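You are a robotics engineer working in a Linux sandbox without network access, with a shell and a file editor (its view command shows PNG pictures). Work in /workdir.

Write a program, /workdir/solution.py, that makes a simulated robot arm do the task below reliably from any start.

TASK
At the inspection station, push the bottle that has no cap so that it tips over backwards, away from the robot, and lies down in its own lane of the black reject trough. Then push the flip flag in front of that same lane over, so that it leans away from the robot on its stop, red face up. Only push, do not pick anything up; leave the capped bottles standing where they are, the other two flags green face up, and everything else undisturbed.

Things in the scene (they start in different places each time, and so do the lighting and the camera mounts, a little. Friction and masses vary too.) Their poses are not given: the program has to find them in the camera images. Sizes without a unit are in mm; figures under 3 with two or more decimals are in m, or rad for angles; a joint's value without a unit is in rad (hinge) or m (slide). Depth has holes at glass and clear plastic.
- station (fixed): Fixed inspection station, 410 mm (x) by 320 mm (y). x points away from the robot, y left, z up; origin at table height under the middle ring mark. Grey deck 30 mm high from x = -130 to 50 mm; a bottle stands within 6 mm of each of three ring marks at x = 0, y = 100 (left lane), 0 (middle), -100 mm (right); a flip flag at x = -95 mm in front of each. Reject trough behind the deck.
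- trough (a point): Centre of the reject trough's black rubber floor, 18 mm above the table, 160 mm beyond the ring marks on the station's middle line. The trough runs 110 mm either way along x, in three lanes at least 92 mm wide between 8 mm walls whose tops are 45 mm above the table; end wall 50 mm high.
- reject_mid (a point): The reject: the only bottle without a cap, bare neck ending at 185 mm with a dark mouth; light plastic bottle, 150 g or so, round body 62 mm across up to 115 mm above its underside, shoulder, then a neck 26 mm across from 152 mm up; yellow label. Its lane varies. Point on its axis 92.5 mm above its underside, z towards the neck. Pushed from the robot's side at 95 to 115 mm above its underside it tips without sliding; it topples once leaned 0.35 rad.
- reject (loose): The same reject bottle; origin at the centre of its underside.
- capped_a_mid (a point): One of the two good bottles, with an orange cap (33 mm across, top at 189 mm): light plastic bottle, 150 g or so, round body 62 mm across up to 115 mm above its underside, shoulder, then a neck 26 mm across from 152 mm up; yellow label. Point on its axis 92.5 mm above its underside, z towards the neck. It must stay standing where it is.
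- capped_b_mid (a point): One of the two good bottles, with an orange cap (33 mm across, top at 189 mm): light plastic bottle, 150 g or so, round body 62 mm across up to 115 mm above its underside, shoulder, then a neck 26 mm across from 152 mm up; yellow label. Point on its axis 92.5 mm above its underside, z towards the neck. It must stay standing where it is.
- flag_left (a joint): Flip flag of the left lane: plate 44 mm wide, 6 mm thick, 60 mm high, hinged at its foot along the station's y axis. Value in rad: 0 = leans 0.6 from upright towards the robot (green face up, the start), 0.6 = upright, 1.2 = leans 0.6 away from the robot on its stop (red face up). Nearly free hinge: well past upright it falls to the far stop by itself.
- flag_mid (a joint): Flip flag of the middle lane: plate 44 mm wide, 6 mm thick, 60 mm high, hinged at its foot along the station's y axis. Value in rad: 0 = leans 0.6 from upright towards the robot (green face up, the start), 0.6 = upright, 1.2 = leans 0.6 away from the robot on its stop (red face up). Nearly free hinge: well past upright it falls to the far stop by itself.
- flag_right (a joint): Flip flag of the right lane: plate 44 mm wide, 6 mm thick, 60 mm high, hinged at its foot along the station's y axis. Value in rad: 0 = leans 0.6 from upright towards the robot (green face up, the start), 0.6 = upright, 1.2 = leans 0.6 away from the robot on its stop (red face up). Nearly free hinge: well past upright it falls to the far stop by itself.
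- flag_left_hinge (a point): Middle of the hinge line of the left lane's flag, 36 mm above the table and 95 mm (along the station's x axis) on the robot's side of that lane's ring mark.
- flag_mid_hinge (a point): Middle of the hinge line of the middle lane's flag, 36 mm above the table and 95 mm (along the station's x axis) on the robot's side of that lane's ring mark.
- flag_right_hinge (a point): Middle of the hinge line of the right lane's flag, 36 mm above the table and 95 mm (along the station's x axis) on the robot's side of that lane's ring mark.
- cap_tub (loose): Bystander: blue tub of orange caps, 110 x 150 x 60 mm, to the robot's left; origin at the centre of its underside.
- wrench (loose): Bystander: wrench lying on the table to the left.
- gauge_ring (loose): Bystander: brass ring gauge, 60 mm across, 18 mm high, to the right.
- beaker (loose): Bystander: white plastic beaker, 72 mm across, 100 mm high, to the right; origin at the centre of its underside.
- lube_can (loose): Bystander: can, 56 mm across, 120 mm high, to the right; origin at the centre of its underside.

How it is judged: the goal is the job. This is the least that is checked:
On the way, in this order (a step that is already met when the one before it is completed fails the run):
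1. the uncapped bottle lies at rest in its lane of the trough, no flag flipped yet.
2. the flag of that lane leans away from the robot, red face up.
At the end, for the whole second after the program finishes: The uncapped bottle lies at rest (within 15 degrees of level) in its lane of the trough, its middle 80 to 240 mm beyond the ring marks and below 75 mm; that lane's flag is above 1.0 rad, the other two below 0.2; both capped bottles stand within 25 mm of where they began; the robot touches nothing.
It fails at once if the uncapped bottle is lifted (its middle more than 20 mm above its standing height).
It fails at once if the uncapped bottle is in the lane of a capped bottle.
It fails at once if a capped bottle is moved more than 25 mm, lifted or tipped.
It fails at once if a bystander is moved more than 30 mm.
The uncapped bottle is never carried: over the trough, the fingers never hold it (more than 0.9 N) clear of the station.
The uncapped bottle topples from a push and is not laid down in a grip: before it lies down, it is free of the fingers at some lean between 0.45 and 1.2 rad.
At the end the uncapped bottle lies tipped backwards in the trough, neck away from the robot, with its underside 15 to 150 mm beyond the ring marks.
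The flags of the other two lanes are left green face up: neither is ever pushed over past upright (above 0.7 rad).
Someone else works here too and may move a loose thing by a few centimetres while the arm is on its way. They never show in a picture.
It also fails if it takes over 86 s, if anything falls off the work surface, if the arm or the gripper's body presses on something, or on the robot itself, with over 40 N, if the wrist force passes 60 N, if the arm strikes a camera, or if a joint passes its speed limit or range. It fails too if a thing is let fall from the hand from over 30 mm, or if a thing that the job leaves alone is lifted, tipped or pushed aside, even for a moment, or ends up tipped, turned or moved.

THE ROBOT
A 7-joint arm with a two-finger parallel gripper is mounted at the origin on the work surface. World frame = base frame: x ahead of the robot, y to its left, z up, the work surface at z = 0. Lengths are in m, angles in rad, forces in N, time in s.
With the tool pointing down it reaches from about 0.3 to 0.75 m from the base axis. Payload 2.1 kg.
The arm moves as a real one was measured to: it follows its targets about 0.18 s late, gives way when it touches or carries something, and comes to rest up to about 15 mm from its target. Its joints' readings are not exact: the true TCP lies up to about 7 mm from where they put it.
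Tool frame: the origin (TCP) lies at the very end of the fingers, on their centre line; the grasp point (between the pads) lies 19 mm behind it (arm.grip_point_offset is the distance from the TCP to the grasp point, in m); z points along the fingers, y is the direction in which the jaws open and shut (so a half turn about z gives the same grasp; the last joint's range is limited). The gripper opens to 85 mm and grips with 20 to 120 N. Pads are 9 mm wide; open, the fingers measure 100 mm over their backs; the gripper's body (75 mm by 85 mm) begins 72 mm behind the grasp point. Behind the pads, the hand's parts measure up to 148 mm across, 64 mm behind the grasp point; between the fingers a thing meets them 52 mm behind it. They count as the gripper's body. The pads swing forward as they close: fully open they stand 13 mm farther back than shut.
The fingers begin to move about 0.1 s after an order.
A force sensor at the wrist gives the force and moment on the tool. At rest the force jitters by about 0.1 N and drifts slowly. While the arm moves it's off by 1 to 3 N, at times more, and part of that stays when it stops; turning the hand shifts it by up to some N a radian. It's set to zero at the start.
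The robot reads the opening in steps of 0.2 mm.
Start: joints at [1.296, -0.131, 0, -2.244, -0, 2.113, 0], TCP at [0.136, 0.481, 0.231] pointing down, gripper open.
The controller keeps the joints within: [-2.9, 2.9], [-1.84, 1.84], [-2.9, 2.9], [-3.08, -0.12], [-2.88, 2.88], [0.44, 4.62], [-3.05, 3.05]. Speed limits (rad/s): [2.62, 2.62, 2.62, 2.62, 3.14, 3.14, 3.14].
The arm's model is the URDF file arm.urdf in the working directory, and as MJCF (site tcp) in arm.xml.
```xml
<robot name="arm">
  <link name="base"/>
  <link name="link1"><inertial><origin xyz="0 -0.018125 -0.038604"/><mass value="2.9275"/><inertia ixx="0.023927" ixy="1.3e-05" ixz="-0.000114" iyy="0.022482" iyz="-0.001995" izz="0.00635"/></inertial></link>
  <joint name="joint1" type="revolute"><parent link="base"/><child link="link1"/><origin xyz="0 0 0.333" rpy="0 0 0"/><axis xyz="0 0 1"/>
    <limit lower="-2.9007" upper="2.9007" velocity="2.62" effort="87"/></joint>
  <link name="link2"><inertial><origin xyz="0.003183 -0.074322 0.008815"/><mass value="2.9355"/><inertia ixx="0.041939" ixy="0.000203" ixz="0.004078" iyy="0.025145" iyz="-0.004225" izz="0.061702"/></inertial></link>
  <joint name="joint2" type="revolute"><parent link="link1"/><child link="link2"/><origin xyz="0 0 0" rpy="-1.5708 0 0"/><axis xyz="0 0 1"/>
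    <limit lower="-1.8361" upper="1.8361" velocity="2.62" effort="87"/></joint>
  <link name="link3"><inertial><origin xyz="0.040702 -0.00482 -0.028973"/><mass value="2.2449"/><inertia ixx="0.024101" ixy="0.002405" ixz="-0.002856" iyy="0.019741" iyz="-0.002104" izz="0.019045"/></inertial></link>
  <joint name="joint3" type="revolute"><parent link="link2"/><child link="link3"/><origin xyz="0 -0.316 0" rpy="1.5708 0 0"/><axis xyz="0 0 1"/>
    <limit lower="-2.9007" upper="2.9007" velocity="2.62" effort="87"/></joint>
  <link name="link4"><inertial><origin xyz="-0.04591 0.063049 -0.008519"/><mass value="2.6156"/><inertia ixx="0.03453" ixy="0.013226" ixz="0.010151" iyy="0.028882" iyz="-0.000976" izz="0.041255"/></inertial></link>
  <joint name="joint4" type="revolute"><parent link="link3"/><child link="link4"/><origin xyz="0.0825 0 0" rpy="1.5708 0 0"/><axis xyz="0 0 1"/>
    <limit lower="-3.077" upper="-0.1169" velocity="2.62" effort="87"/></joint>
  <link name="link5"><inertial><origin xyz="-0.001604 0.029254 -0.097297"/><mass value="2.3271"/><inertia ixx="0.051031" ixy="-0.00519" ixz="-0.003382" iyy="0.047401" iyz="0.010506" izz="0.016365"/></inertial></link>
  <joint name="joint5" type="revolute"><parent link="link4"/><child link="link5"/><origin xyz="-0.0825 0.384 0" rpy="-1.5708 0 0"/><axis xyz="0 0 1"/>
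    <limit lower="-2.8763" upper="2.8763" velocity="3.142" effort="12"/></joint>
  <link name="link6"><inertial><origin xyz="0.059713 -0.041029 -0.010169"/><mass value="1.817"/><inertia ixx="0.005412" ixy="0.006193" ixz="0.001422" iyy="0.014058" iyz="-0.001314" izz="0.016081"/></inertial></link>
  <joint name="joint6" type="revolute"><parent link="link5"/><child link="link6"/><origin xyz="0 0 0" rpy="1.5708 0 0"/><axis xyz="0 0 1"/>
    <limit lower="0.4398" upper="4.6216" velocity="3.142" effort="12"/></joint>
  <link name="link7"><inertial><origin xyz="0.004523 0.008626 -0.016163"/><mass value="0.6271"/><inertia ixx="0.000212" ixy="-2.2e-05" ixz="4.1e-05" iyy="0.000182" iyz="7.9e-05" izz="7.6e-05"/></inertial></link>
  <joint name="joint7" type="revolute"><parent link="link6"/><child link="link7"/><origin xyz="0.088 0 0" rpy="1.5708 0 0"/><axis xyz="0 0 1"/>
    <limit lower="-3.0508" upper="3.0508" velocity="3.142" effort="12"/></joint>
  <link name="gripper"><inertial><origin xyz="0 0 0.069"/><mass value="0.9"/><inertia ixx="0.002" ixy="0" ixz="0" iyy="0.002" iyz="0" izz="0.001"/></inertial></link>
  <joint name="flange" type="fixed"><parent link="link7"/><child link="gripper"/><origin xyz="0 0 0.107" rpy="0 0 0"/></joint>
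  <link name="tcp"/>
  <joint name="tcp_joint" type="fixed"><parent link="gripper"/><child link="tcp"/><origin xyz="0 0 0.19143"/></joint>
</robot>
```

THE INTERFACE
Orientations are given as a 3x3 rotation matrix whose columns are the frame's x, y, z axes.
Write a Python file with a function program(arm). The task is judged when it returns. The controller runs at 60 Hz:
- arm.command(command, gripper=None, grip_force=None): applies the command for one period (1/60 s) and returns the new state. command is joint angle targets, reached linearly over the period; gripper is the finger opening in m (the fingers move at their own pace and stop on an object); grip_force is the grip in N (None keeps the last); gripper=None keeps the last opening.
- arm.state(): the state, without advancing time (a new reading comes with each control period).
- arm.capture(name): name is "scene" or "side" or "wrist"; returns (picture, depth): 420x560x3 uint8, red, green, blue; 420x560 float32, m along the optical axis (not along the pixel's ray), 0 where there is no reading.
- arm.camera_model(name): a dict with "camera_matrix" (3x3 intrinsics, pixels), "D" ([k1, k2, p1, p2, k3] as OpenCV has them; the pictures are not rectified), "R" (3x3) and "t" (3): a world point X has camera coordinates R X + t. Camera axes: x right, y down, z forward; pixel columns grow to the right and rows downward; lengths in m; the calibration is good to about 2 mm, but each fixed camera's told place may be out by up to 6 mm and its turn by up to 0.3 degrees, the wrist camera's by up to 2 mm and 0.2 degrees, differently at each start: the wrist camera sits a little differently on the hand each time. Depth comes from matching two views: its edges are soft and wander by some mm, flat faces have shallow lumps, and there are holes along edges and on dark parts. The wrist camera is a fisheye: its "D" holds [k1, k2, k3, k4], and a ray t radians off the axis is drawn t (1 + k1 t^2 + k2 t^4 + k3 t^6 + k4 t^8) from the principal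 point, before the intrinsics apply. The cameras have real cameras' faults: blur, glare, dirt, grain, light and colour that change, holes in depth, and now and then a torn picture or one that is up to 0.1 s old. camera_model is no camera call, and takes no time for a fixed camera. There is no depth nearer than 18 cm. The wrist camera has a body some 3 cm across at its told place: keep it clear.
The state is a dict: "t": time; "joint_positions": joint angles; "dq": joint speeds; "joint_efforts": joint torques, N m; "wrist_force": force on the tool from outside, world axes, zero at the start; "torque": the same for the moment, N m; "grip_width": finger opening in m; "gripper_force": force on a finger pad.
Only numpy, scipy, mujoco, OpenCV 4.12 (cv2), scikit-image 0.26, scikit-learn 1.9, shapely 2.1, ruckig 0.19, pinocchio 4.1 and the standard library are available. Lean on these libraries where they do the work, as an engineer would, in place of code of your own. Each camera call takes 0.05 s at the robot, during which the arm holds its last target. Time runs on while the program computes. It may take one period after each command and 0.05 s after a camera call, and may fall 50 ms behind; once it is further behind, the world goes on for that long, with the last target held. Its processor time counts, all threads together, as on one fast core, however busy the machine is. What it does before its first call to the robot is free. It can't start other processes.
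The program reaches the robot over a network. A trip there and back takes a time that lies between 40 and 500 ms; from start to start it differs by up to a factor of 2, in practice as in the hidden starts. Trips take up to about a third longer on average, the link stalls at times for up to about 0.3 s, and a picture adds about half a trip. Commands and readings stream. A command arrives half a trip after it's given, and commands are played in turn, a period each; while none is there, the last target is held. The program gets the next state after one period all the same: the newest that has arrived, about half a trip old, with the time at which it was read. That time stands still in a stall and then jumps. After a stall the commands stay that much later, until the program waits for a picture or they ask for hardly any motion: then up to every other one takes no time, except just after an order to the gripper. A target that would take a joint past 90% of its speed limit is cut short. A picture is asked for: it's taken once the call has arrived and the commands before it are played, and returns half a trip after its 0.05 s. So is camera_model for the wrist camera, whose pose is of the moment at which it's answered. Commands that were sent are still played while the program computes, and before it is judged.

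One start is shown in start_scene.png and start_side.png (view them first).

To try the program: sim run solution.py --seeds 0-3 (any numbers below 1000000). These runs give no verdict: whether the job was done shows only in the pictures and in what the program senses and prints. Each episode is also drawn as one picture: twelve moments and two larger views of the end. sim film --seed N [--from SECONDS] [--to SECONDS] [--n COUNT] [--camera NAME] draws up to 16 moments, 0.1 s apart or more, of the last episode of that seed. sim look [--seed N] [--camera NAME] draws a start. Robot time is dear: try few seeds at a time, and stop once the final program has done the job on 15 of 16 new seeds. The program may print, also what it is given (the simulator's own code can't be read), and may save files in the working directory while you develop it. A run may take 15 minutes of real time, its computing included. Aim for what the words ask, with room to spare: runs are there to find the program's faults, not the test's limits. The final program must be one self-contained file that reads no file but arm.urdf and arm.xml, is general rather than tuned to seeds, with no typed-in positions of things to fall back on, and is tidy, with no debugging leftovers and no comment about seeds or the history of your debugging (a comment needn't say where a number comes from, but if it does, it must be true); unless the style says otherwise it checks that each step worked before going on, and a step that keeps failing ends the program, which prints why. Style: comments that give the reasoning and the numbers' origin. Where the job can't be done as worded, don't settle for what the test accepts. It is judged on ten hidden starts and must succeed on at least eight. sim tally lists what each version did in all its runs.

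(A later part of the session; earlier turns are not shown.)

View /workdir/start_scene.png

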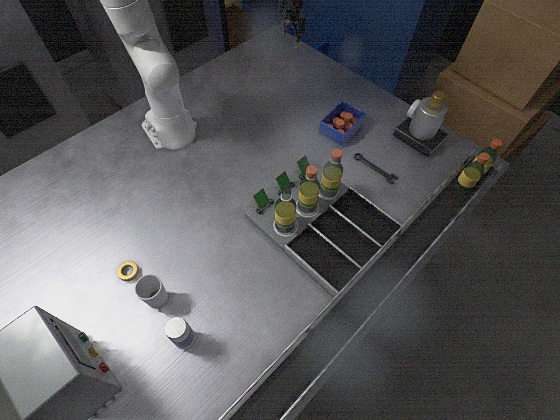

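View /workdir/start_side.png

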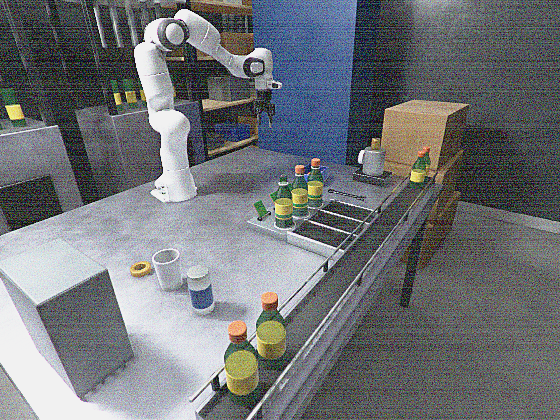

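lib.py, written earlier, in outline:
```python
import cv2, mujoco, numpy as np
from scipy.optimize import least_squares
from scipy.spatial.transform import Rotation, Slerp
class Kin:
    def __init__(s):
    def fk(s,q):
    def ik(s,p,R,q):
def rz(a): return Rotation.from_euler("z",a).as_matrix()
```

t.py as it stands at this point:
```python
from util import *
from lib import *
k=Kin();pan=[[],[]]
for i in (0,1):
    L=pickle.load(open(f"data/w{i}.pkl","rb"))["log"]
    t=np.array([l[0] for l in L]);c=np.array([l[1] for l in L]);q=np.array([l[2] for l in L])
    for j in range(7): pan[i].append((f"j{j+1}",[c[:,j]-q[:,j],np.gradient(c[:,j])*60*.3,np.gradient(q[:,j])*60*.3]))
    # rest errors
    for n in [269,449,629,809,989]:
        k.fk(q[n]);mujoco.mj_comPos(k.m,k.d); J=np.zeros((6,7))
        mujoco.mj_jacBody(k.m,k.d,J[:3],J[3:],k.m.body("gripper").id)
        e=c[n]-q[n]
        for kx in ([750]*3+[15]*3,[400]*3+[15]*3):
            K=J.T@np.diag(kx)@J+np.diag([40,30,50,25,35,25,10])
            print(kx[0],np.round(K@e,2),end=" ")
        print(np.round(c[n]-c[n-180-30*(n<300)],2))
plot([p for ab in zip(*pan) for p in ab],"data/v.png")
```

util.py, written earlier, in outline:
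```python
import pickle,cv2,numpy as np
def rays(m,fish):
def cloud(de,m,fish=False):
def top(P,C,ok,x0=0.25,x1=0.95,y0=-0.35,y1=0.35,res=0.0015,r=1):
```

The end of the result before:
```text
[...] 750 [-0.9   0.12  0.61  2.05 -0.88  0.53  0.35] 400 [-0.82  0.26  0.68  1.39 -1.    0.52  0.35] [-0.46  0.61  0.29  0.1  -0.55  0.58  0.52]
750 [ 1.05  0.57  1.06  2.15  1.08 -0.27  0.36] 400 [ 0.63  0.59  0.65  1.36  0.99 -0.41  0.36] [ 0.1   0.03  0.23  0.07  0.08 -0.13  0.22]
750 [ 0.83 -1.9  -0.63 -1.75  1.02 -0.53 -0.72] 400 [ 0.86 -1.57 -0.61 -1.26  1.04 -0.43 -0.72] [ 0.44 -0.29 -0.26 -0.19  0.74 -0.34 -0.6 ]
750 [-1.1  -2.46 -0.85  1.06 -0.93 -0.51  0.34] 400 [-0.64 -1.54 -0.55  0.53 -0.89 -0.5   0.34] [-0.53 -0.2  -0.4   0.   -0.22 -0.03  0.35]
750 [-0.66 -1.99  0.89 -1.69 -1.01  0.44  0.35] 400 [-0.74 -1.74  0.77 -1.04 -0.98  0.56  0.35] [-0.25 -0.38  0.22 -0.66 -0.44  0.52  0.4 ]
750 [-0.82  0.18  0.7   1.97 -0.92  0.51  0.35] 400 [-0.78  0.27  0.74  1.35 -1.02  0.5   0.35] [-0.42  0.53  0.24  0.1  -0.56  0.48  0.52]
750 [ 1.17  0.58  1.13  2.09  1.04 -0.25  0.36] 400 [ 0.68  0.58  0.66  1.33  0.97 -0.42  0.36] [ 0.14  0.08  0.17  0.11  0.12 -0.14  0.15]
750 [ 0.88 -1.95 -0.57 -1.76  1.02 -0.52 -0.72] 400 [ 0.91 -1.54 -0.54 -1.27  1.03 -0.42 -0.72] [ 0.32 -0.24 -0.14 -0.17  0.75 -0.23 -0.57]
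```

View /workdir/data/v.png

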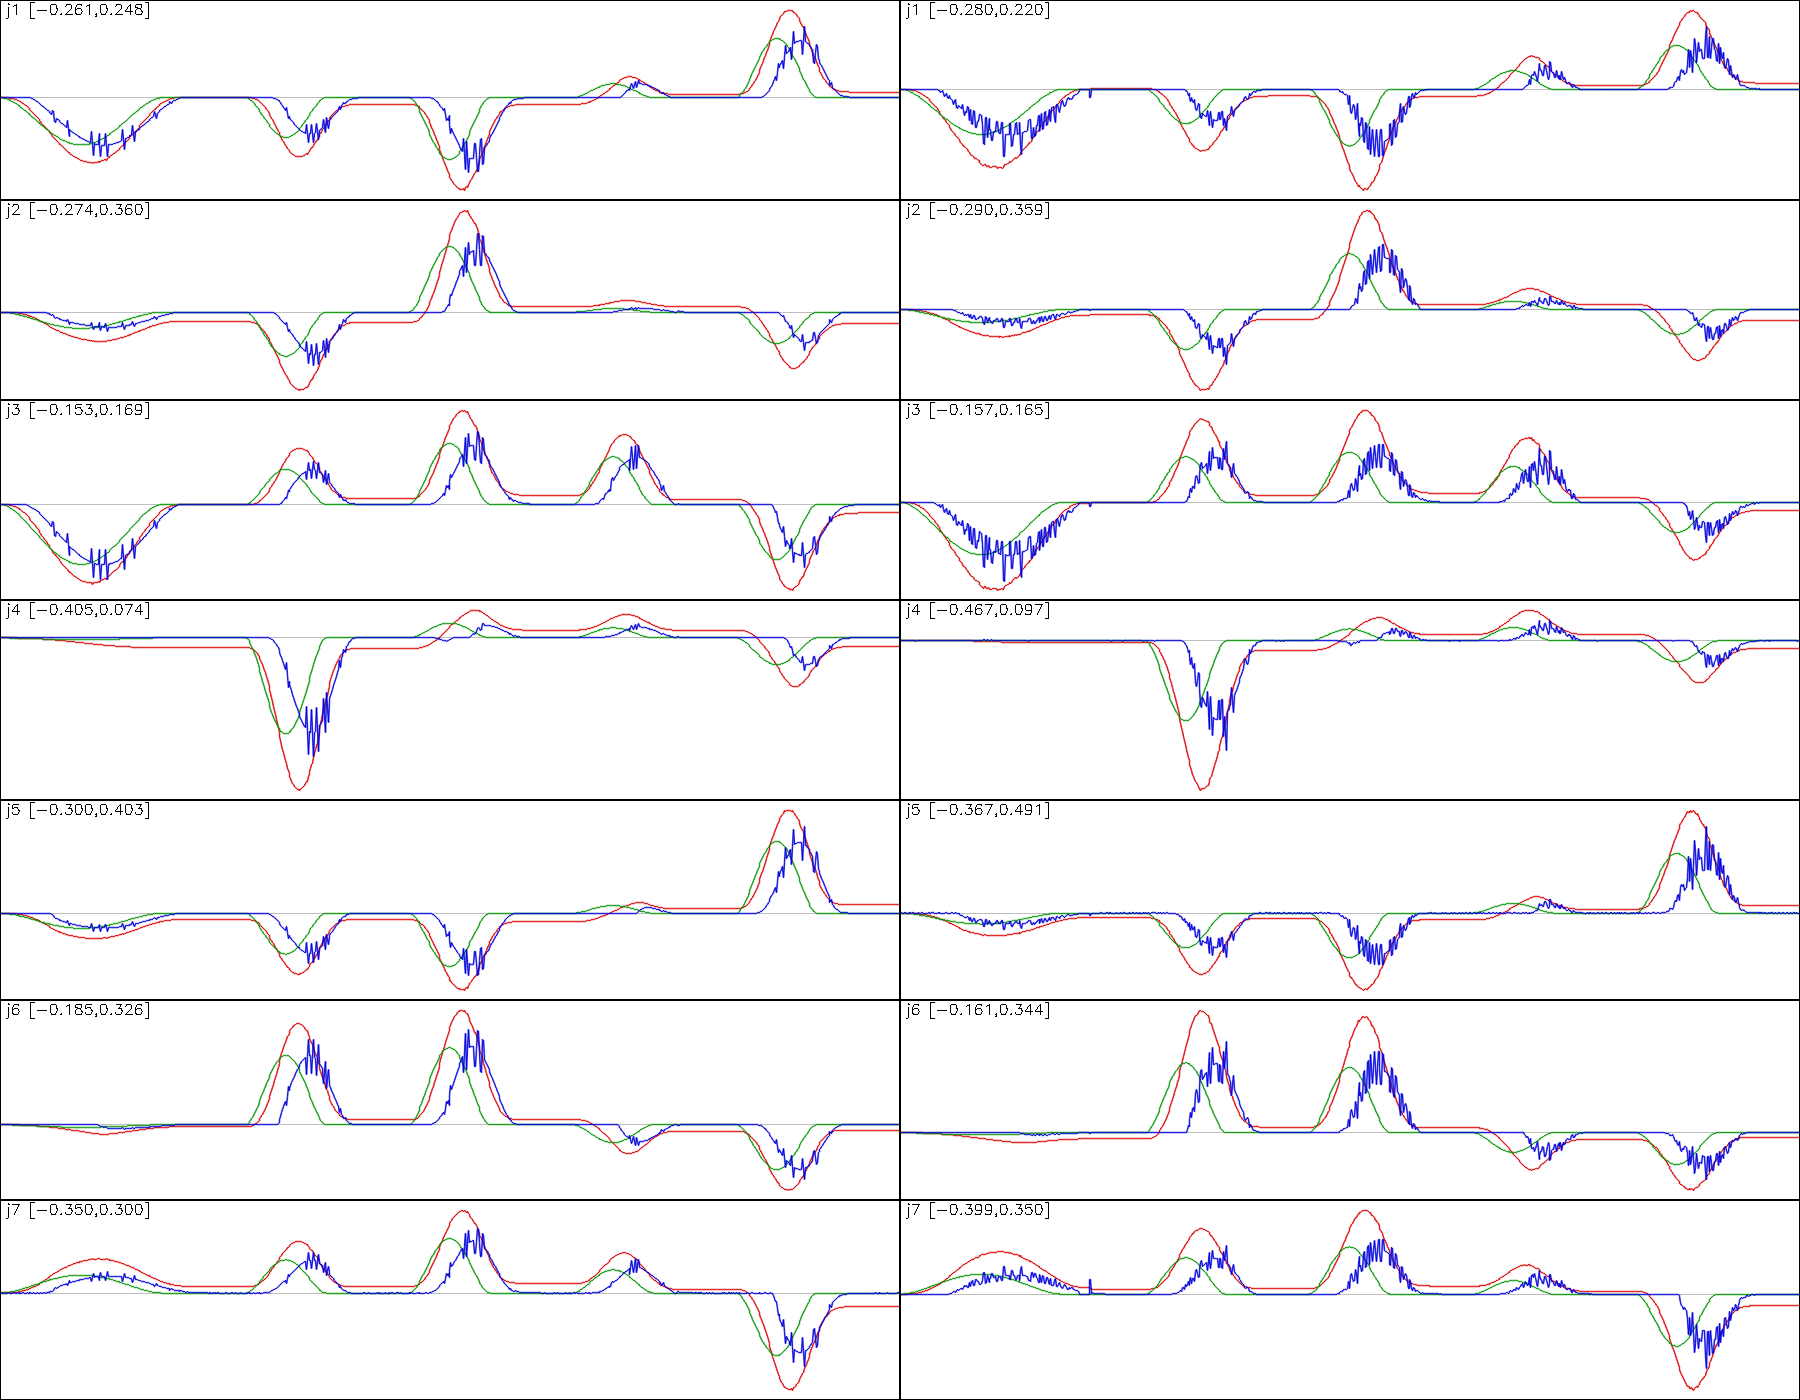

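```bash
cd /workdir; cat > t.py <<'E'
from lib import *
import itertools
k=Kin()
LO=np.array([-2.9,-1.84,-2.9,-3.08,-2.88,.44,-3.05]);HI=np.array([2.9,1.84,2.9,-.12,2.88,4.62,3.05])
def tool(yaw,tilt): return rz(yaw)@Rotation.from_euler("y",-tilt).as_matrix()@np.diag([1.,-1,-1])
def ik(p,R,q,ref,n=100):
    q=q.copy()
    for _ in range(n):
        p0,R0=k.fk(q); e=np.r_[p-p0,cv2.Rodrigues(R@R0.T)[0].ravel()]
        mujoco.mj_comPos(k.m,k.d); mujoco.mj_jacSite(k.m,k.d,k.J[:3],k.J[3:],0);J=k.J
        z=.3*(ref-q)
        dq=z+J.T@np.linalg.solve(J@J.T+1e-6*np.eye(6),e-J@z)
        q+=dq*min(1,.3/np.abs(dq).max())
        if np.abs(dq).max()<1e-4: break
    return q,np.linalg.svd(J)[1][-1],np.abs(e).max()
for name,ref in [("planar",[0,-.2,0,-2.7,0,2.7,0]),("q5-",[0,-.2,0,-2.7,-1.4,3,1.4]),("q5+",[0,-.2,0,-2.7,1.4,3,-1.4]),("swiv",[1.2,-.5,-1.2,-2.6,-1,2.6,1]),("swiv2",[1.2,-.5,-1.2,-2.6,-1.4,2.8,1.4])]:
  ref=np.array(ref,float)
  for label,path in [("push",[(x,.133,t) for x,t in zip(np.linspace(-.09,.015,8),np.linspace(.4,.65,8))]),("push.5",[(x,.133,t) for x,t in zip(np.linspace(-.09,.015,8),np.linspace(.5,.7,8))]),("flag",[(x,.075,.15) for x in np.linspace(-.16,-.075,8)])]:
    res=[]
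    for x,y,a,l in itertools.product([.5,.58],[-.1,0,.1],[-.25,0,.25],[-.1,0,.1]):
        q=ref;Q=[];sv=[];er=[]
        for px,pz,t in path:
            q,s,e=ik(np.array([x,y,0])+rz(a)@[px,l,pz],tool(a,t),q,ref);Q.append(q);sv.append(s);er.append(e)
        Q=np.array(Q);res.append((min(sv),np.abs(np.diff(Q,axis=0)).max(),np.minimum(Q-LO,HI-Q).min(),max(er)))
    res=np.array(res);print(name,label,"minsv %.3f maxstep %.2f med %.2f margin %.2f err %.4f"%(res[:,0].min(),res[:,1].max(),np.median(res[:,1]),res[:,2].min(),res[:,3].max()))
E
python t.py
```

```text
planar push minsv 0.010 maxstep 1.37 med 0.18 margin 0.01 err 0.0000
planar push.5 minsv 0.014 maxstep 0.64 med 0.19 margin -0.07 err 0.0000
planar flag minsv 0.119 maxstep 0.05 med 0.04 margin -0.01 err 0.0000
q5- push minsv 0.007 maxstep 1.23 med 0.23 margin 0.07 err 0.0001
q5- push.5 minsv 0.004 maxstep 1.09 med 0.23 margin 0.03 err 0.0001
q5- flag minsv 0.072 maxstep 0.42 med 0.09 margin 0.03 err 0.0000
q5+ push minsv 0.007 maxstep 1.23 med 0.23 margin 0.07 err 0.0001
q5+ push.5 minsv 0.004 maxstep 1.09 med 0.23 margin 0.03 err 0.0001
q5+ flag minsv 0.072 maxstep 0.42 med 0.09 margin 0.03 err 0.0000
swiv push minsv 0.028 maxstep 0.22 med 0.12 margin 0.12 err 0.0000
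swiv push.5 minsv 0.016 maxstep 0.40 med 0.10 margin 0.07 err 0.0000
swiv flag minsv 0.056 maxstep 0.14 med 0.06 margin 0.08 err 0.0000
swiv2 push minsv 0.045 maxstep 0.19 med 0.11 margin 0.13 err 0.0000
swiv2 push.5 minsv 0.014 maxstep 0.39 med 0.10 margin 0.07 err 0.0000
swiv2 flag minsv 0.072 maxstep 0.07 med 0.06 margin 0.09 err 0.0001
```

```bash
cd /workdir; python - <<'E'
s=open("t.py").read()
a=s.index('for name,ref in'); b=s.index("\n",a)
s=s[:a]+'''for name,ref in [(str(r),r) for r in ([1.3,-.7,-1.3,-2.6,-1.3,2.4,1.1],[1.5,-.8,-1.4,-2.6,-1.4,2.4,1.2],[1.3,-.6,-1.2,-2.6,-1.3,2.6,1.2],[1.5,-.7,-1.3,-2.6,-1.5,2.6,1.5],[1.3,-.9,-1.2,-2.6,-1.5,2.3,1.2])]:'''+s[b:]
s=s.replace('res[:,3].max()))','res[:,3].max()),np.round(Q[[0,-1]],1).tolist())')
exec(s)
E
```

```text
[1.3, -0.7, -1.3, -2.6, -1.3, 2.4, 1.1] push minsv 0.083 maxstep 0.10 med 0.08 margin 0.14 err 0.0000 [[1.6, -0.7, -1.4, -2.6, -1.3, 2.5, 1.0], [2.0, -0.9, -1.7, -2.4, -1.9, 2.5, 1.3]]
[1.3, -0.7, -1.3, -2.6, -1.3, 2.4, 1.1] push.5 minsv 0.083 maxstep 0.09 med 0.07 margin 0.08 err 0.0000 [[1.6, -0.6, -1.4, -2.7, -1.5, 2.6, 1.2], [1.9, -0.9, -1.7, -2.4, -2.0, 2.4, 1.4]]
[1.3, -0.7, -1.3, -2.6, -1.3, 2.4, 1.1] flag minsv 0.090 maxstep 0.06 med 0.05 margin 0.10 err 0.0000 [[1.7, -0.7, -1.5, -2.7, -1.2, 2.4, 0.9], [2.0, -0.8, -1.7, -2.4, -1.2, 2.2, 0.9]]
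[1.5, -0.8, -1.4, -2.6, -1.4, 2.4, 1.2] push minsv 0.096 maxstep 0.09 med 0.07 margin 0.14 err 0.0000 [[1.7, -0.8, -1.4, -2.6, -1.4, 2.4, 1.1], [2.0, -0.9, -1.7, -2.4, -1.9, 2.4, 1.3]]
[1.5, -0.8, -1.4, -2.6, -1.4, 2.4, 1.2] push.5 minsv 0.090 maxstep 0.08 med 0.06 margin 0.08 err 0.0000 [[1.6, -0.8, -1.4, -2.7, -1.6, 2.5, 1.2], [1.9, -0.9, -1.7, -2.4, -2.0, 2.4, 1.4]]
[1.5, -0.8, -1.4, -2.6, -1.4, 2.4, 1.2] flag minsv 0.108 maxstep 0.06 med 0.05 margin 0.11 err 0.0000 [[1.7, -0.8, -1.5, -2.7, -1.3, 2.3, 1.0], [2.0, -0.9, -1.7, -2.4, -1.3, 2.2, 0.9]]
[1.3, -0.6, -1.2, -2.6, -1.3, 2.6, 1.2] push minsv 0.058 maxstep 0.15 med 0.09 margin 0.13 err 0.0000 [[1.6, -0.5, -1.4, -2.6, -1.2, 2.6, 1.0], [2.0, -0.8, -1.7, -2.4, -1.9, 2.5, 1.4]]
[1.3, -0.6, -1.2, -2.6, -1.3, 2.6, 1.2] push.5 minsv 0.044 maxstep 0.17 med 0.08 margin 0.08 err 0.0000 [[1.5, -0.5, -1.3, -2.7, -1.4, 2.8, 1.2], [2.0, -0.8, -1.7, -2.4, -2.0, 2.5, 1.5]]
[1.3, -0.6, -1.2, -2.6, -1.3, 2.6, 1.2] flag minsv 0.073 maxstep 0.07 med 0.05 margin 0.09 err 0.0000 [[1.7, -0.6, -1.5, -2.7, -1.1, 2.4, 0.9], [2.0, -0.8, -1.7, -2.4, -1.2, 2.3, 0.9]]
[1.5, -0.7, -1.3, -2.6, -1.5, 2.6, 1.5] push minsv 0.075 maxstep 0.13 med 0.08 margin 0.14 err 0.0000 [[1.7, -0.7, -1.4, -2.6, -1.4, 2.5, 1.1], [2.0, -0.8, -1.7, -2.4, -1.9, 2.5, 1.4]]
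[1.5, -0.7, -1.3, -2.6, -1.5, 2.6, 1.5] push.5 minsv 0.061 maxstep 0.14 med 0.07 margin 0.08 err 0.0000 [[1.6, -0.6, -1.4, -2.7, -1.5, 2.6, 1.2], [2.0, -0.8, -1.7, -2.4, -2.0, 2.5, 1.5]]
[1.5, -0.7, -1.3, -2.6, -1.5, 2.6, 1.5] flag minsv 0.105 maxstep 0.06 med 0.05 margin 0.10 err 0.0000 [[1.7, -0.8, -1.5, -2.7, -1.2, 2.3, 1.0], [2.0, -0.9, -1.7, -2.4, -1.2, 2.2, 0.9]]
[1.3, -0.9, -1.2, -2.6, -1.5, 2.3, 1.2] push minsv 0.108 maxstep 0.08 med 0.07 margin 0.14 err 0.0000 [[1.7, -0.9, -1.4, -2.6, -1.5, 2.3, 1.1], [1.9, -1.0, -1.6, -2.4, -1.9, 2.3, 1.3]]
[1.3, -0.9, -1.2, -2.6, -1.5, 2.3, 1.2] push.5 minsv 0.096 maxstep 0.09 med 0.06 margin 0.08 err 0.0000 [[1.7, -0.8, -1.4, -2.7, -1.6, 2.4, 1.2], [1.9, -1.0, -1.6, -2.5, -2.0, 2.3, 1.4]]
[1.3, -0.9, -1.2, -2.6, -1.5, 2.3, 1.2] flag minsv 0.109 maxstep 0.06 med 0.04 margin 0.11 err 0.0000 [[1.8, -0.9, -1.5, -2.6, -1.3, 2.2, 1.0], [2.0, -1.0, -1.6, -2.4, -1.3, 2.1, 1.0]]
```

```bash
cd /workdir; cat > solution.py <<'E'
"""Tip the uncapped bottle into its lane of the reject trough, then flip that lane's flag.

1. The scene camera finds the station roughly, by its raised footprint.
2. From above, the wrist camera fixes the station's pose, finds the bottles and tells which
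   has no cap. All aiming uses the wrist camera: its pose comes from the same joint readings
   as the TCP's, so most of their error cancels.
3. The half-open fingers, as a fork, tip the bottle; the wrist camera checks how it lies.
4. The shut fingers swing the flag over; the wrist camera checks the whole station.

Lengths are in m, angles in rad. Positions are in the station's frame unless called "world".
"""
from dataclasses import dataclass

import cv2
import mujoco
import numpy as np
from scipy.interpolate import CubicSpline
from scipy.optimize import least_squares
from scipy.spatial.transform import Rotation

# ---- The station and the bottles, from the task description -------------------------------
LANES = {"left": 0.1, "middle": 0.0, "right": -0.1}
STATION_X = (-0.13, 0.28)
STATION_HALF_WIDTH = 0.16
DECK_Z = 0.03
# Solid blocks standing on the table: x from, x to, y from, y to, top.
STATION_BLOCKS = np.array([
    [-0.13, 0.05, -0.160, 0.160, DECK_Z],   # deck
    [0.05, 0.27, -0.160, 0.160, 0.018],     # trough floor
    [0.27, 0.28, -0.160, 0.160, 0.050],     # end wall
    [0.05, 0.27, -0.160, -0.152, 0.045],    # lane walls
    [0.05, 0.27, -0.054, -0.046, 0.045],
    [0.05, 0.27, 0.046, 0.054, 0.045],
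    [0.05, 0.27, 0.152, 0.160, 0.045],
])
LANE_HALF_WIDTH = 0.046
HINGE_X, HINGE_Z = -0.095, 0.036
FLAG_UPRIGHT = 0.6
FLAG_GREEN_BELOW, FLAG_RED_ABOVE = 0.2, 1.0
BOTTLE_RADIUS = 0.031
# The label is the only part of the clear body that has depth. Its lower and upper edge above
# the underside were measured in wrist pictures.
LABEL_SPAN = (0.040, 0.100)

# ---- The two pushes -----------------------------------------------------------------------
# Two fingertips 30 mm apart cradle the 62 mm body, so it cannot roll off sideways as it would
# off one tip, and they cannot close round it. The camera sees the label between them.
FORK_GAP = 0.030
# The tilted tip's leading edge is some 2 mm above the TCP, so it meets the bottle in the
# middle of the band (95 to 115 mm) where it tips without sliding.
PUSH_Z = DECK_Z + 0.103
# TCP stations along the push, from the bottle's axis. The fork touches at about -0.030 and the
# bottle passes its toppling lean of 0.35 at about +0.003; +0.018 would lean it by 0.5.
PUSH_FAR, PUSH_NEAR, PUSH_END = -0.090, -0.055, 0.018
# The hand leans back towards the robot so that its knuckles, 83 mm behind the TCP, stay short
# of the neighbours' necks. The lean grows along the push: at its start the elbow is too
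# folded to allow more.
PUSH_TILT = (0.45, 0.70)
# The fingertip meets the 60 mm plate 45 mm from the hinge and follows it on an arc, so it
# hardly slides. At 1.0 the plate is well past upright but has yet to reach its stop at 1.2.
FLAG_ARC_RADIUS = 0.045
FLAG_ARC_END = 1.0
FLAG_TILT = 0.15
FLAG_START_X = -0.155       # 26 mm short of the green flag's top edge
TRAVEL_Z = 0.15             # 54 mm above an upright flag
# From here the wrist camera has deck, flags, caps and trough in view, clear of the open fingers.
SURVEY_POINT, SURVEY_TILT = np.array([-0.02, 0.0, 0.37]), 0.25
OPEN, SHUT = 0.085, 0.0

# ---- The arm ------------------------------------------------------------------------------
RATE = 60
# With the elbow straight above, a tilted hand lines up with the forearm at this reach (wrist
# singularity). Swinging the elbow out to the right avoids that.
POSTURE = np.array([1.5, -0.8, -1.4, -2.6, -1.4, 2.4, 1.2])
# The arm acts as springs at the joints and at the flange working against dry friction. With
# these stiffnesses, its logged rest errors come to nearly constant torques (N m), one for
# each joint and direction of travel.
JOINT_STIFFNESS = np.diag([40.0, 30, 50, 25, 35, 25, 10])
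FLANGE_STIFFNESS = np.diag([400.0, 400, 400, 15, 15, 15])
FRICTION_UP = np.array([0.77, 0.58, 0.68, 1.35, 1.00, 0.53, 0.35])
FRICTION_DOWN = np.array([-0.72, -1.60, -0.60, -1.15, -0.95, -0.45, -0.72])
# The pushes need under 1 N and the sensor wanders by several N, so it serves only as a
# collision alarm, well below the 40 N allowed.
COLLISION_FORCE = 20.0
TRIES = 3


class StepFailed(Exception):
    """A step could not be done or could not be confirmed."""


class BadView(Exception):
    """A picture did not show what was looked for; another may."""


def yaw_matrix(yaw):
    return Rotation.from_euler("z", yaw).as_matrix()


def heading_vector(heading):
    return np.array([np.cos(heading), np.sin(heading), 0.0])


@dataclass
class Station:
    origin: np.ndarray
    yaw: float

    def from_world(self, points):
        return (points - self.origin) @ yaw_matrix(self.yaw)

    def pose(self, point, tilt, heading=0.0):
        """World TCP pose: fingers down and `tilt` forward along `heading`, jaws across it."""
        turn = Rotation.from_euler("ZY", [self.yaw + heading, -tilt]).as_matrix()
        return self.origin + yaw_matrix(self.yaw) @ point, turn @ np.diag([1.0, -1, -1])


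# ==== Motion ===============================================================================
class Kinematics:
    def __init__(self):
        self.model = mujoco.MjModel.from_xml_path("arm.xml")
        self.data = mujoco.MjData(self.model)
        self.flange = self.model.body("gripper").id

    def tcp(self, q):
        self.data.qpos[:] = q
        mujoco.mj_kinematics(self.model, self.data)
        return self.data.site_xpos[0].copy(), self.data.site_xmat[0].reshape(3, 3).copy()

    def jacobians(self, q):
        """The 6x7 Jacobians of the TCP and of the flange."""
        self.tcp(q)
        mujoco.mj_comPos(self.model, self.data)
        tcp, flange = np.zeros((2, 6, 7))
        mujoco.mj_jacSite(self.model, self.data, tcp[:3], tcp[3:], 0)
        mujoco.mj_jacBody(self.model, self.data, flange[:3], flange[3:], self.flange)
        return tcp, flange

    def solve(self, pose):
        """The joint angles nearest to POSTURE that put the TCP at a world pose."""
        q = POSTURE.copy()
        for _ in range(100):
            point, turn = self.tcp(q)
            error = np.r_[pose[0] - point, cv2.Rodrigues(pose[1] @ turn.T)[0].ravel()]
            jac = self.jacobians(q)[0]
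            pull = 0.5 * (POSTURE - q)
            step = pull + jac.T @ np.linalg.solve(jac @ jac.T + 1e-6 * np.eye(6), error - jac @ pull)
            size = np.abs(step).max()
            if size < 1e-4:
                break
            q += step * min(1.0, 0.3 / size)
        low, high = self.model.jnt_range.T
        if np.abs(error).max() > 1e-3 or np.minimum(q - low, high - q).min() < 0.04:
            raise StepFailed(f"the world point {np.round(pose[0], 3)} is out of reach")
        return q


class Mover:
    """Streams smooth paths to the arm, leading each joint by what its friction takes."""

    def __init__(self, arm):
        self.arm = arm
        self.kin = Kinematics()
        self.state = arm.state()
        self.q = np.array(self.state["joint_positions"])
        self.opening = OPEN
        self.direction = np.zeros(7)    # each joint's last direction of travel, -1 to 1
        self.trim = np.zeros(3)         # world shift that takes up the remaining TCP error

    def tcp(self):
        return self.kin.tcp(self.state["joint_positions"])[0]

    def _send(self, q):
        # The lead swings round within 2 mrad of travel, but over several periods: no jolt.
        swing = np.clip((q - self.q) / 0.001, -0.25, 0.25)
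        self.direction = np.clip(self.direction + swing, -1, 1)
        self.q = q
        torque = np.where(self.direction > 0, FRICTION_UP, FRICTION_DOWN) * np.abs(self.direction)
        tcp_jac, flange_jac = self.kin.jacobians(q)
        lead = np.linalg.solve(JOINT_STIFFNESS + flange_jac.T @ FLANGE_STIFFNESS @ flange_jac, torque)
        shift = np.linalg.pinv(tcp_jac)[:, :3] @ self.trim
        self.state = self.arm.command(q + lead + shift, gripper=self.opening)

    def _rest(self):
        """Hold until fresh readings show the arm at rest at its goal and the fingers set."""
        still = 0
        for _ in range(3 * RATE):
            before = self.state["t"]
            self._send(self.q)
            arrived = (np.abs(self.state["joint_positions"] - self.q).max() < 0.06
                       and np.abs(self.state["dq"]).max() < 0.015
                       and abs(self.state["grip_width"] - self.opening) < 0.004)
            # A stalled link repeats its last reading, which proves nothing.
            still = still + (self.state["t"] > before) if arrived else 0
            if still >= 8:
                return
        raise StepFailed("the arm did not come to rest at its goal")

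    def move(self, poses, speed, opening=None, precise=False):
        """Pass through world poses at a mean TCP speed (m/s) and come to rest at the last."""
        if opening is not None:
            self.opening = opening
        knots = np.array([self.q] + [self.kin.solve(pose) for pose in poses])
        points = np.array([self.kin.tcp(q)[0] for q in knots])
        # Joints average at most 0.6 rad/s, so they peak at under half their speed limit.
        legs = np.maximum(np.linalg.norm(np.diff(points, axis=0), axis=1) / speed,
                          np.abs(np.diff(knots, axis=0)).max(axis=1) / 0.6) + 1e-3
        spline = CubicSpline(np.r_[0, np.cumsum(legs)] / legs.sum(), knots)
        phase = np.linspace(0, 1, int(max(legs.sum(), 0.6) * RATE))
        path = spline(phase ** 2 * (3 - 2 * phase))
        track = np.array([self.kin.tcp(q)[0] for q in path])
        force_at_rest = self.state["wrist_force"].copy()
        for i, q in enumerate(path):
            self._send(q)
            if np.linalg.norm(self.state["wrist_force"] - force_at_rest) > COLLISION_FORCE:
                for q_back in path[i::-1]:
                    self._send(q_back)
                raise StepFailed("the hand ran into something and backed off")
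            if precise:
                self._steer(track)
        self._rest()

    def _steer(self, track):
        """Integrate the error across the track; the error along it is mere delay.

        The gain of 0.8/s is stable with the longest delay (0.5 s trip, 0.18 s lag, a stall).
        """
        here = self.tcp()
        i = np.linalg.norm(track - here, axis=1).argmin()
        if 0 < i < len(track) - 1:
            along = track[i + 1] - track[i - 1]
            along /= np.linalg.norm(along)
            error = track[i] - here
            error -= along * (error @ along)
            self.trim = np.clip(self.trim + 0.8 * error / RATE, -0.008, 0.008)


def line(station, start, end, heading=0.0):
    """World poses along a straight line; start (left out) and end are (point, tilt)."""
    return [station.pose(start[0] + u * (end[0] - start[0]), start[1] + u * (end[1] - start[1]), heading)
            for u in np.linspace(0, 1, 6)[1:]]


# ==== Perception ===========================================================================
class Cameras:
    def __init__(self, arm):
        self.arm = arm
        self.rays = {}

    def cloud(self, name):
        """World points and their colours. The arm must be at rest."""
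        picture, depth = self.arm.capture(name)
        model = self.arm.camera_model(name)
        if name not in self.rays:
            rows, columns = np.indices(depth.shape)
            pixels = np.stack([columns, rows], axis=-1).reshape(-1, 1, 2).astype(float)
            undistort = cv2.fisheye.undistortPoints if name == "wrist" else cv2.undistortPoints
            xy = undistort(pixels, model["camera_matrix"], model["D"]).reshape(*depth.shape, 2)
            self.rays[name] = np.dstack([xy, np.ones(depth.shape)])
        # Depth is unreliable next to a hole, so holes are widened by a pixel.
        good = cv2.erode((depth > 0).astype(np.uint8), np.ones((3, 3), np.uint8)) > 0
        points = (self.rays[name][good] * depth[good, None] - model["t"]) @ model["R"]
        return points, picture[good].astype(float)

    def look(self, name, read):
        """read(points, colours) on a new picture; again if it is torn or shows too little."""
        for _ in range(TRIES + 1):
            try:
                return read(*self.cloud(name))
            except BadView as fault:
                reason = fault
        raise StepFailed(f"{name} camera: {reason}")


def within(values, low, high):
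    return (values > low) & (values < high)


def thin(points, count):
    return points[::max(1, len(points) // count)]


def find_station(points):
    """Search the arm's reach for the station's footprint: a raised slab with bare table round it."""
    cell, corner, shape = 0.01, np.array([0.1, -0.6]), (90, 120)
    low = points[within(points[:, 2], -0.03, 0.06)]
    edges = [corner[k] + cell * np.arange(shape[k] + 1) for k in (0, 1)]
    # +1 for raised, -1 for table, 0 for unseen. The trough floor, at 18 mm, counts as raised.
    votes = np.histogram2d(low[:, 0], low[:, 1], edges, weights=np.sign(low[:, 2] - 0.011))[0]
    raised = np.sign(votes).astype(np.float32)
    offsets = np.dstack([*(np.indices((71, 71)) - 35) * cell, np.zeros((71, 71))])
    best_score, best = -np.inf, None
    for yaw in np.arange(-0.8, 0.81, 0.05):
        x, y, _ = np.moveaxis(offsets @ yaw_matrix(yaw), -1, 0)
        slab = within(x, *STATION_X) & (np.abs(y) < STATION_HALF_WIDTH)
        rim = within(x, STATION_X[0] - 0.04, STATION_X[1]) & (np.abs(y) < STATION_HALF_WIDTH + 0.04) & ~slab
        score = cv2.filter2D(raised, -1, np.float32(slab - 2.0 * rim), borderType=cv2.BORDER_CONSTANT)
        if score.max() > best_score:
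            place = corner + (np.array(np.unravel_index(score.argmax(), shape)) + 0.5) * cell
            best_score, best = score.max(), Station(np.r_[place, 0.0], yaw)
    return fit_station(points, best)


def distance_to_station(points):
    """Signed distance to the table and the station's blocks."""
    x, y, z = points.T[:, :, None]
    x0, x1, y0, y1, top = STATION_BLOCKS.T
    beyond = np.stack([np.maximum(x0 - x, x - x1), np.maximum(y0 - y, y - y1), z - top])
    blocks = np.linalg.norm(np.maximum(beyond, 0), axis=0) + np.minimum(beyond.max(axis=0), 0)
    return np.minimum(blocks.min(axis=1), points[:, 2])


def fit_station(points, guess):
    """Refine the station's place, height and yaw on the depth of deck, trough and table."""
    x, y, z = guess.from_world(points).T
    near = within(x, STATION_X[0] - 0.03, 0.22) & (np.abs(y) < STATION_HALF_WIDTH + 0.03) & (z < 0.055)
    on_flag = within(x, HINGE_X - 0.03, HINGE_X + 0.03) & (z > DECK_Z + 0.006)
    sample = thin(points[near & ~on_flag], 4000)
    if len(sample) < 1000:
        raise BadView("too little of the station has depth")
    fit = least_squares(lambda p: distance_to_station(Station(p[:3], p[3]).from_world(sample)),
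                        np.r_[guess.origin, guess.yaw], loss="soft_l1", f_scale=0.002,
                        x_scale=[1, 1, 1, 5], ftol=1e-4, max_nfev=25)
    station = Station(fit.x[:3], fit.x[3])
    on_model = np.abs(fit.fun) < 0.006
    raised = station.from_world(sample)[:, 2] > 0.011
    if on_model.mean() < 0.85 or (on_model & raised).mean() < 0.25:
        raise BadView("the depth does not fit the station's shape")
    return station


def standing_bottle(points, lane):
    """(x, y) of the axis of the bottle that stands in a lane, from a circle fitted to its label."""
    x, y, z = points.T
    # The band begins above the flags (96 mm at most). The bottle may have been moved a few
    # centimetres, so the window is wide and the robust fit sheds the neighbours.
    band = within(z, 0.100, DECK_Z + LABEL_SPAN[1] - 0.005)
    label = thin(points[band & within(x, -0.08, 0.05) & (np.abs(y - LANES[lane]) < 0.065), :2], 600)
    if len(label) < 60:
        raise BadView(f"no bottle is seen standing in the {lane} lane")
    # The camera sees the side that faces the robot, so the axis lies behind the points.
    guess = np.median(label, axis=0) + [0.8 * BOTTLE_RADIUS, 0]
    fit = least_squares(lambda axis: np.linalg.norm(label - axis, axis=1) - BOTTLE_RADIUS,
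                        guess, loss="cauchy", f_scale=0.0015)
    if (np.abs(fit.fun) < 0.003).mean() < 0.6:
        raise BadView(f"what stands in the {lane} lane does not fit a bottle")
    return fit.x


def cap_redness(points, colours, axis):
    """(red - green) / (red + green) of a bottle's top: high for an orange cap in any light."""
    top = (np.linalg.norm(points[:, :2] - axis, axis=1) < 0.02) & within(points[:, 2], 0.202, 0.235)
    if top.sum() < 20:
        return 0.0      # a cap is opaque and gives hundreds of points; a clear neck may give none
    red, green, _ = np.median(colours[top], axis=0)
    return (red - green) / (red + green + 1)


def uncapped_lane(points, colours, bottles):
    redness = {lane: cap_redness(points, colours, axis) for lane, axis in bottles.items()}
    bare, capped, _ = sorted(redness, key=redness.get)
    if redness[bare] > 0.03 or redness[capped] < redness[bare] + 0.05 or redness[capped] < 0.04:
        raise BadView("there are not clearly two bottles with a cap and one without")
    return bare


def flag_angle(points, lane):
    """A flag's joint value, from the bearing of its plate about the hinge."""
    forward, up = points[:, 0] - HINGE_X, points[:, 2] - HINGE_Z
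    plate = ((np.abs(points[:, 1] - LANES[lane]) < 0.015) & (up > 0.015)
             & within(np.hypot(forward, up), 0.03, 0.058))
    if plate.sum() < 20:
        raise BadView(f"the {lane} flag is not seen")
    bearing = np.median(np.arctan2(forward[plate], up[plate]))
    # The face seen from above is 3 mm off the plate's middle, some 44 mm from the hinge.
    return FLAG_UPRIGHT + bearing + np.sign(bearing) * 0.003 / 0.044


def lying_bottle(points, lane):
    """(x of the underside, y, slope) of the bottle that lies in a lane of the trough."""
    x, y, z = points.T
    in_lane = within(x, 0.0, 0.24) & (np.abs(y - LANES[lane]) < LANE_HALF_WIDTH + 0.01)
    label = thin(points[in_lane & within(z, 0.06, 0.10)], 800)      # above the lane's walls
    if len(label) < 100:
        raise BadView(f"no bottle is seen lying in the {lane} lane")
    middle_x = np.median(label[:, 0])

    def off_surface(p):
        axis = np.array([1, p[2], p[3]]) / np.linalg.norm([1, p[2], p[3]])
        return np.linalg.norm(np.cross(label - [middle_x, p[0], p[1]], axis), axis=1) - BOTTLE_RADIUS

    guess = [np.median(label[:, 1]), np.median(label[:, 2]) - 0.8 * BOTTLE_RADIUS, 0, 0]
    fit = least_squares(off_surface, guess, loss="cauchy", f_scale=0.002)
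    on_label = np.abs(fit.fun) < 0.004
    if on_label.mean() < 0.6:
        raise BadView(f"what lies in the {lane} lane does not fit a bottle")
    underside = np.mean(np.percentile(label[on_label, 0], [3, 97])) - np.mean(LABEL_SPAN)
    return np.array([underside, fit.x[0], np.arctan(fit.x[3])])


# ==== The job ==============================================================================
class Job:
    def __init__(self, arm):
        self.mover = Mover(arm)
        self.cameras = Cameras(arm)
        self.station = None
        self.bottles = None     # where each lane's bottle stood at the survey
        self.lane = None

    def run(self):
        self.survey()
        self.reject_bottle()
        self.flip_flag()

    def wrist_look(self, read):
        """Refit the station, as the joint readings' error changes with the pose, then read."""
        def in_station_frame(points, colours):
            station = fit_station(points, self.station)
            result = read(station.from_world(points), colours)
            self.station = station
            return result
        return self.cameras.look("wrist", in_station_frame)

    def survey(self):
        self.station = self.cameras.look("scene", lambda points, _: find_station(points))
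        # Rise first: the swing to the station must pass well above the bottles (219 mm).
        start, turn = self.mover.kin.tcp(self.mover.q)
        goal = self.station.pose(SURVEY_POINT, SURVEY_TILT)
        self.mover.move([goal], speed=0.25)

        def read(points, colours):
            bottles = {lane: standing_bottle(points, lane) for lane in LANES}
            return bottles, uncapped_lane(points, colours, bottles)

        self.bottles, self.lane = self.wrist_look(read)
        print(f"the uncapped bottle is in the {self.lane} lane")

    def back_to_survey(self, point, tilt):
        """From in front of the bottles: up past their tops, then forward over them."""
        above = np.array([point[0] - 0.01, point[1], 0.27])
        poses = line(self.station, (point, tilt), (above, SURVEY_TILT))[1::3]
        self.mover.move(poses + [self.station.pose(SURVEY_POINT, SURVEY_TILT)], speed=0.15, opening=OPEN)

    def down_from_survey(self, point, tilt, opening, heading=0.0):
        """Back over the bottles' tops, then down in front of them."""
        above = np.array([point[0] - 0.02, point[1], 0.27])
        poses = [self.station.pose(above, SURVEY_TILT, heading)]
        poses += line(self.station, (above, SURVEY_TILT), (point, tilt), heading)
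        self.mover.move(poses, speed=0.12, opening=opening)

    # ---- The bottle ----
    def push_heading(self, axis):
        """Aim at the lane's middle line where the bottle's shoulder will land, 0.16 further on."""
        return np.arctan2(LANES[self.lane] - axis[1], 0.16)

    def on_push_line(self, axis, reach):
        """(point, tilt) of the TCP `reach` beyond the bottle's axis along the push."""
        point = np.r_[axis, PUSH_Z] + reach * heading_vector(self.push_heading(axis))
        return point, np.interp(reach, [PUSH_FAR, PUSH_END], PUSH_TILT)

    def slide(self, axis, start, end, speed):
        poses = line(self.station, self.on_push_line(axis, start), self.on_push_line(axis, end),
                     self.push_heading(axis))
        self.mover.move(poses, speed, precise=True)

    def line_up(self, axis):
        """Bring the fork up to the bottle, looking on the way in case someone has moved it."""
        def locate(points, _):
            return standing_bottle(points, self.lane)

        for _ in range(TRIES):
            self.mover.move([self.station.pose(*self.on_push_line(axis, PUSH_FAR), self.push_heading(axis))], 0.06) if _ else None
            seen = self.wrist_look(locate)
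            if np.linalg.norm(seen - axis) < 0.008:
                axis = seen
                self.slide(axis, PUSH_FAR, PUSH_NEAR, speed=0.03)
                seen = self.wrist_look(locate)
                if np.linalg.norm(seen - axis) < 0.005:
                    return seen
            print("the bottle is not where it was; lining up again")
            axis = seen
        raise StepFailed("the bottle's place keeps changing")

    def reject_bottle(self):
        axis = self.bottles[self.lane]
        self.down_from_survey(*self.on_push_line(axis, PUSH_FAR), FORK_GAP, self.push_heading(axis))
        axis = self.line_up(axis)
        self.slide(axis, PUSH_NEAR, PUSH_END, speed=0.035)
        self.slide(axis, PUSH_END, PUSH_FAR, speed=0.10)
        self.back_to_survey(*self.on_push_line(axis, PUSH_FAR))
        for _ in range(2):
            print(self.wrist_look(lambda p, c: lying_bottle(p, self.lane)))

    # ---- The flag ----
    def flip_flag(self):
        y = LANES[self.lane]
        # The TCP trails the plate's middle by half the plate (3 mm) and half the pad (4.5 mm).
        arc = [np.array([HINGE_X + FLAG_ARC_RADIUS * np.sin(lean) - 0.0075, y,
                         HINGE_Z + FLAG_ARC_RADIUS * np.cos(lean)])
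               for lean in np.linspace(0, FLAG_ARC_END, 6) - FLAG_UPRIGHT]
        start = np.array([FLAG_START_X, y, arc[0][2]])
        self.down_from_survey(start, FLAG_TILT, SHUT)
        self.mover.move([self.station.pose(point, FLAG_TILT) for point in arc], speed=0.035, precise=True)
        clear = np.array([arc[-1][0] - 0.02, y, TRAVEL_Z])
        self.mover.move(line(self.station, (arc[-1], FLAG_TILT), (clear, FLAG_TILT)), speed=0.1)
        self.back_to_survey(clear, FLAG_TILT)
        print(self.wrist_look(lambda p, c: ([flag_angle(p, l) for l in LANES], lying_bottle(p, self.lane))))


def program(arm):
    try:
        Job(arm).run()
    except StepFailed as failure:
        print(f"stopped: {failure}")
E
cat > t.py <<'E'
import pickle,time,numpy as np,cv2
from solution import *
import util
np.set_printoptions(precision=4,suppress=True)
class Fake:
    def capture(s,n): return s.d[0],s.d[1]
    def camera_model(s,n): return s.d[2]
def cl(n,d):
    f=Fake();f.d=d;return Cameras(f).cloud(n)
for i in range(6):
    d=pickle.load(open(f"data/c{i}.pkl","rb"))
    for j in range(2):
        P,C=cl("scene",(*d["scene"][j],d["scene_m"]));t=time.time()
        try: print(i,find_station(P),time.time()-t)
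        except BadView as e: print(e)
ims=[]
for i in range(2):
    d=pickle.load(open(f"data/w{i}.pkl","rb"))
    st=find_station(cl("scene",d["scene"])[0]);print(st)
    for n in ["survey","mid","pre","pre2"]:
        P,C=cl("wrist",d[n]);t=time.time();s=fit_station(P,st);print(n,s,time.time()-t)
        L=s.from_world(P)
        for l in LANES:
            try:
                b=standing_bottle(L,l);k=(np.abs(np.linalg.norm(L[:,:2]-b,axis=1)-.031)<.003)&within(L[:,2],.04,.16)
                print("   ",l,b,round(cap_redness(L,C,b),3),round(flag_angle(L,l),2),np.percentile(L[k,2],[1,99])-.03)
            except BadView as e: print("   ",e)
        if n=="survey": ims.append(np.hstack(util.top(L,C.astype(np.uint8),L[:,2]<.3,-.2,.3,-.2,.2,.001,1)))
cv2.imwrite("data/v.png",np.vstack(ims))
E
python t.py
```

View /workdir/data/v.png

```text
0 Station(origin=array([ 0.5987, -0.0512,  0.0064]), yaw=np.float64(-0.19399581347287195)) 0.5742905139923096
0 Station(origin=array([ 0.598 , -0.0514,  0.0065]), yaw=np.float64(-0.19579507195249393)) 0.5025496482849121
1 Station(origin=array([ 0.562 , -0.0559, -0.0063]), yaw=np.float64(0.03786849305608231)) 0.5252370834350586
1 Station(origin=array([ 0.5615, -0.0562, -0.0063]), yaw=np.float64(0.03870525025200727)) 0.4951941967010498
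2 Station(origin=array([ 0.5703, -0.0395, -0.0013]), yaw=np.float64(-0.1660138946652777)) 0.40174436569213867
2 Station(origin=array([ 0.5684, -0.0395, -0.0014]), yaw=np.float64(-0.15857029700662872)) 0.39287495613098145
3 Station(origin=array([0.6084, 0.0039, 0.0044]), yaw=np.float64(-0.16872539893077806)) 0.4811737537384033
3 Station(origin=array([0.6093, 0.0037, 0.0046]), yaw=np.float64(-0.17011154638680223)) 0.4552135467529297
4 Station(origin=array([ 0.594 ,  0.1007, -0.0018]), yaw=np.float64(0.17484959976903452)) 0.40671491622924805
4 Station(origin=array([ 0.5942,  0.1007, -0.0019]), yaw=np.float64(0.17878663029210407)) 0.4187188148498535
5 Station(origin=array([0.6069, 0.0643, 0.0034]), yaw=np.float64(-0.07759749080497848)) 0.463576078414917
5 Station(origin=array([0.6075, 0.0644, 0.0032]), yaw=np.float64(-0.07620934259692792)) 0.5041294097900391
Station(origin=array([ 0.5987, -0.0512,  0.0064]), yaw=np.float64(-0.19399581347287195))
survey Station(origin=array([ 0.6073, -0.0558,  0.0051]), yaw=np.float64(-0.19268705530430044)) 0.06595396995544434
    left [0.0004 0.1036] 0.053 -0.07 [0.0378 0.0867]
    middle [-0.0023  0.0041] -0.005 -0.06 [0.0324 0.0873]
    right [ 0.0004 -0.1028] 0.079 -0.04 [0.0243 0.089 ]
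mid Station(origin=array([ 0.6048, -0.0499,  0.0056]), yaw=np.float64(-0.19259080001222137)) 0.04771614074707031
    left [0.0007 0.101 ] 0.0 -0.14 [0.0375 0.0886]
    middle [-0.0015  0.0015] -0.016 -0.14 [0.038  0.0889]
    right [ 0.0015 -0.1057] 0.0 -0.13 [0.0383 0.0893]
pre Station(origin=array([ 0.6017, -0.0505,  0.0028]), yaw=np.float64(-0.18558103047681)) 0.06639719009399414
    no bottle is seen standing in the left lane
    middle [-0.0011  0.0046] 0.0 -0.15 [0.0372 0.0894]
    no bottle is seen standing in the right lane
pre2 Station(origin=array([ 0.6027, -0.0467,  0.0025]), yaw=np.float64(-0.18562374967410414)) 0.06193971633911133
    no bottle is seen standing in the left lane
    middle [-0.0011  0.0033] 0.0 -0.15 [0.0368 0.0875]
    right [ 0.0021 -0.1038] 0.017 -0.15 [0.0368 0.0887]
Station(origin=array([0.6084, 0.0039, 0.0044]), yaw=np.float64(-0.16872539893077806))
survey Station(origin=array([ 0.6249, -0.001 ,  0.002 ]), yaw=np.float64(-0.1644070645164642)) 0.08636951446533203
    left [-0.0016  0.0994] -0.028 -0.04 [0.0385 0.088 ]
    middle [0.0013 0.001 ] 0.219 -0.03 [0.0365 0.0886]
    right [-0.0033 -0.0974] 0.18 -0.05 [0.0376 0.0886]
mid Station(origin=array([0.6234, 0.0045, 0.0023]), yaw=np.float64(-0.16282658169045416)) 0.07690238952636719
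    left [-0.001   0.0966] 0.0 -0.15 [0.0382 0.0894]
    middle [ 0.0019 -0.0007] 0.113 -0.13 [0.0378 0.0891]
    right [-0.0022 -0.099 ] 0.0 -0.14 [0.0386 0.0888]
pre Station(origin=array([ 0.6207,  0.0059, -0.0002]), yaw=np.float64(-0.15807211258611167)) 0.09717226028442383
    no bottle is seen standing in the left lane
    middle [ 0.0023 -0.0009] 0.0 -0.15 [0.0374 0.0894]
    no bottle is seen standing in the right lane
pre2 Station(origin=array([ 0.6213,  0.0059, -0.0006]), yaw=np.float64(-0.15736277259463716)) 0.11855340003967285
    no bottle is seen standing in the left lane
    middle [0.0023 0.0011] 0.0 -0.15 [0.0368 0.0814]
    right [-0.0013 -0.0973] 0.134 -0.15 [0.0371 0.0882]
```

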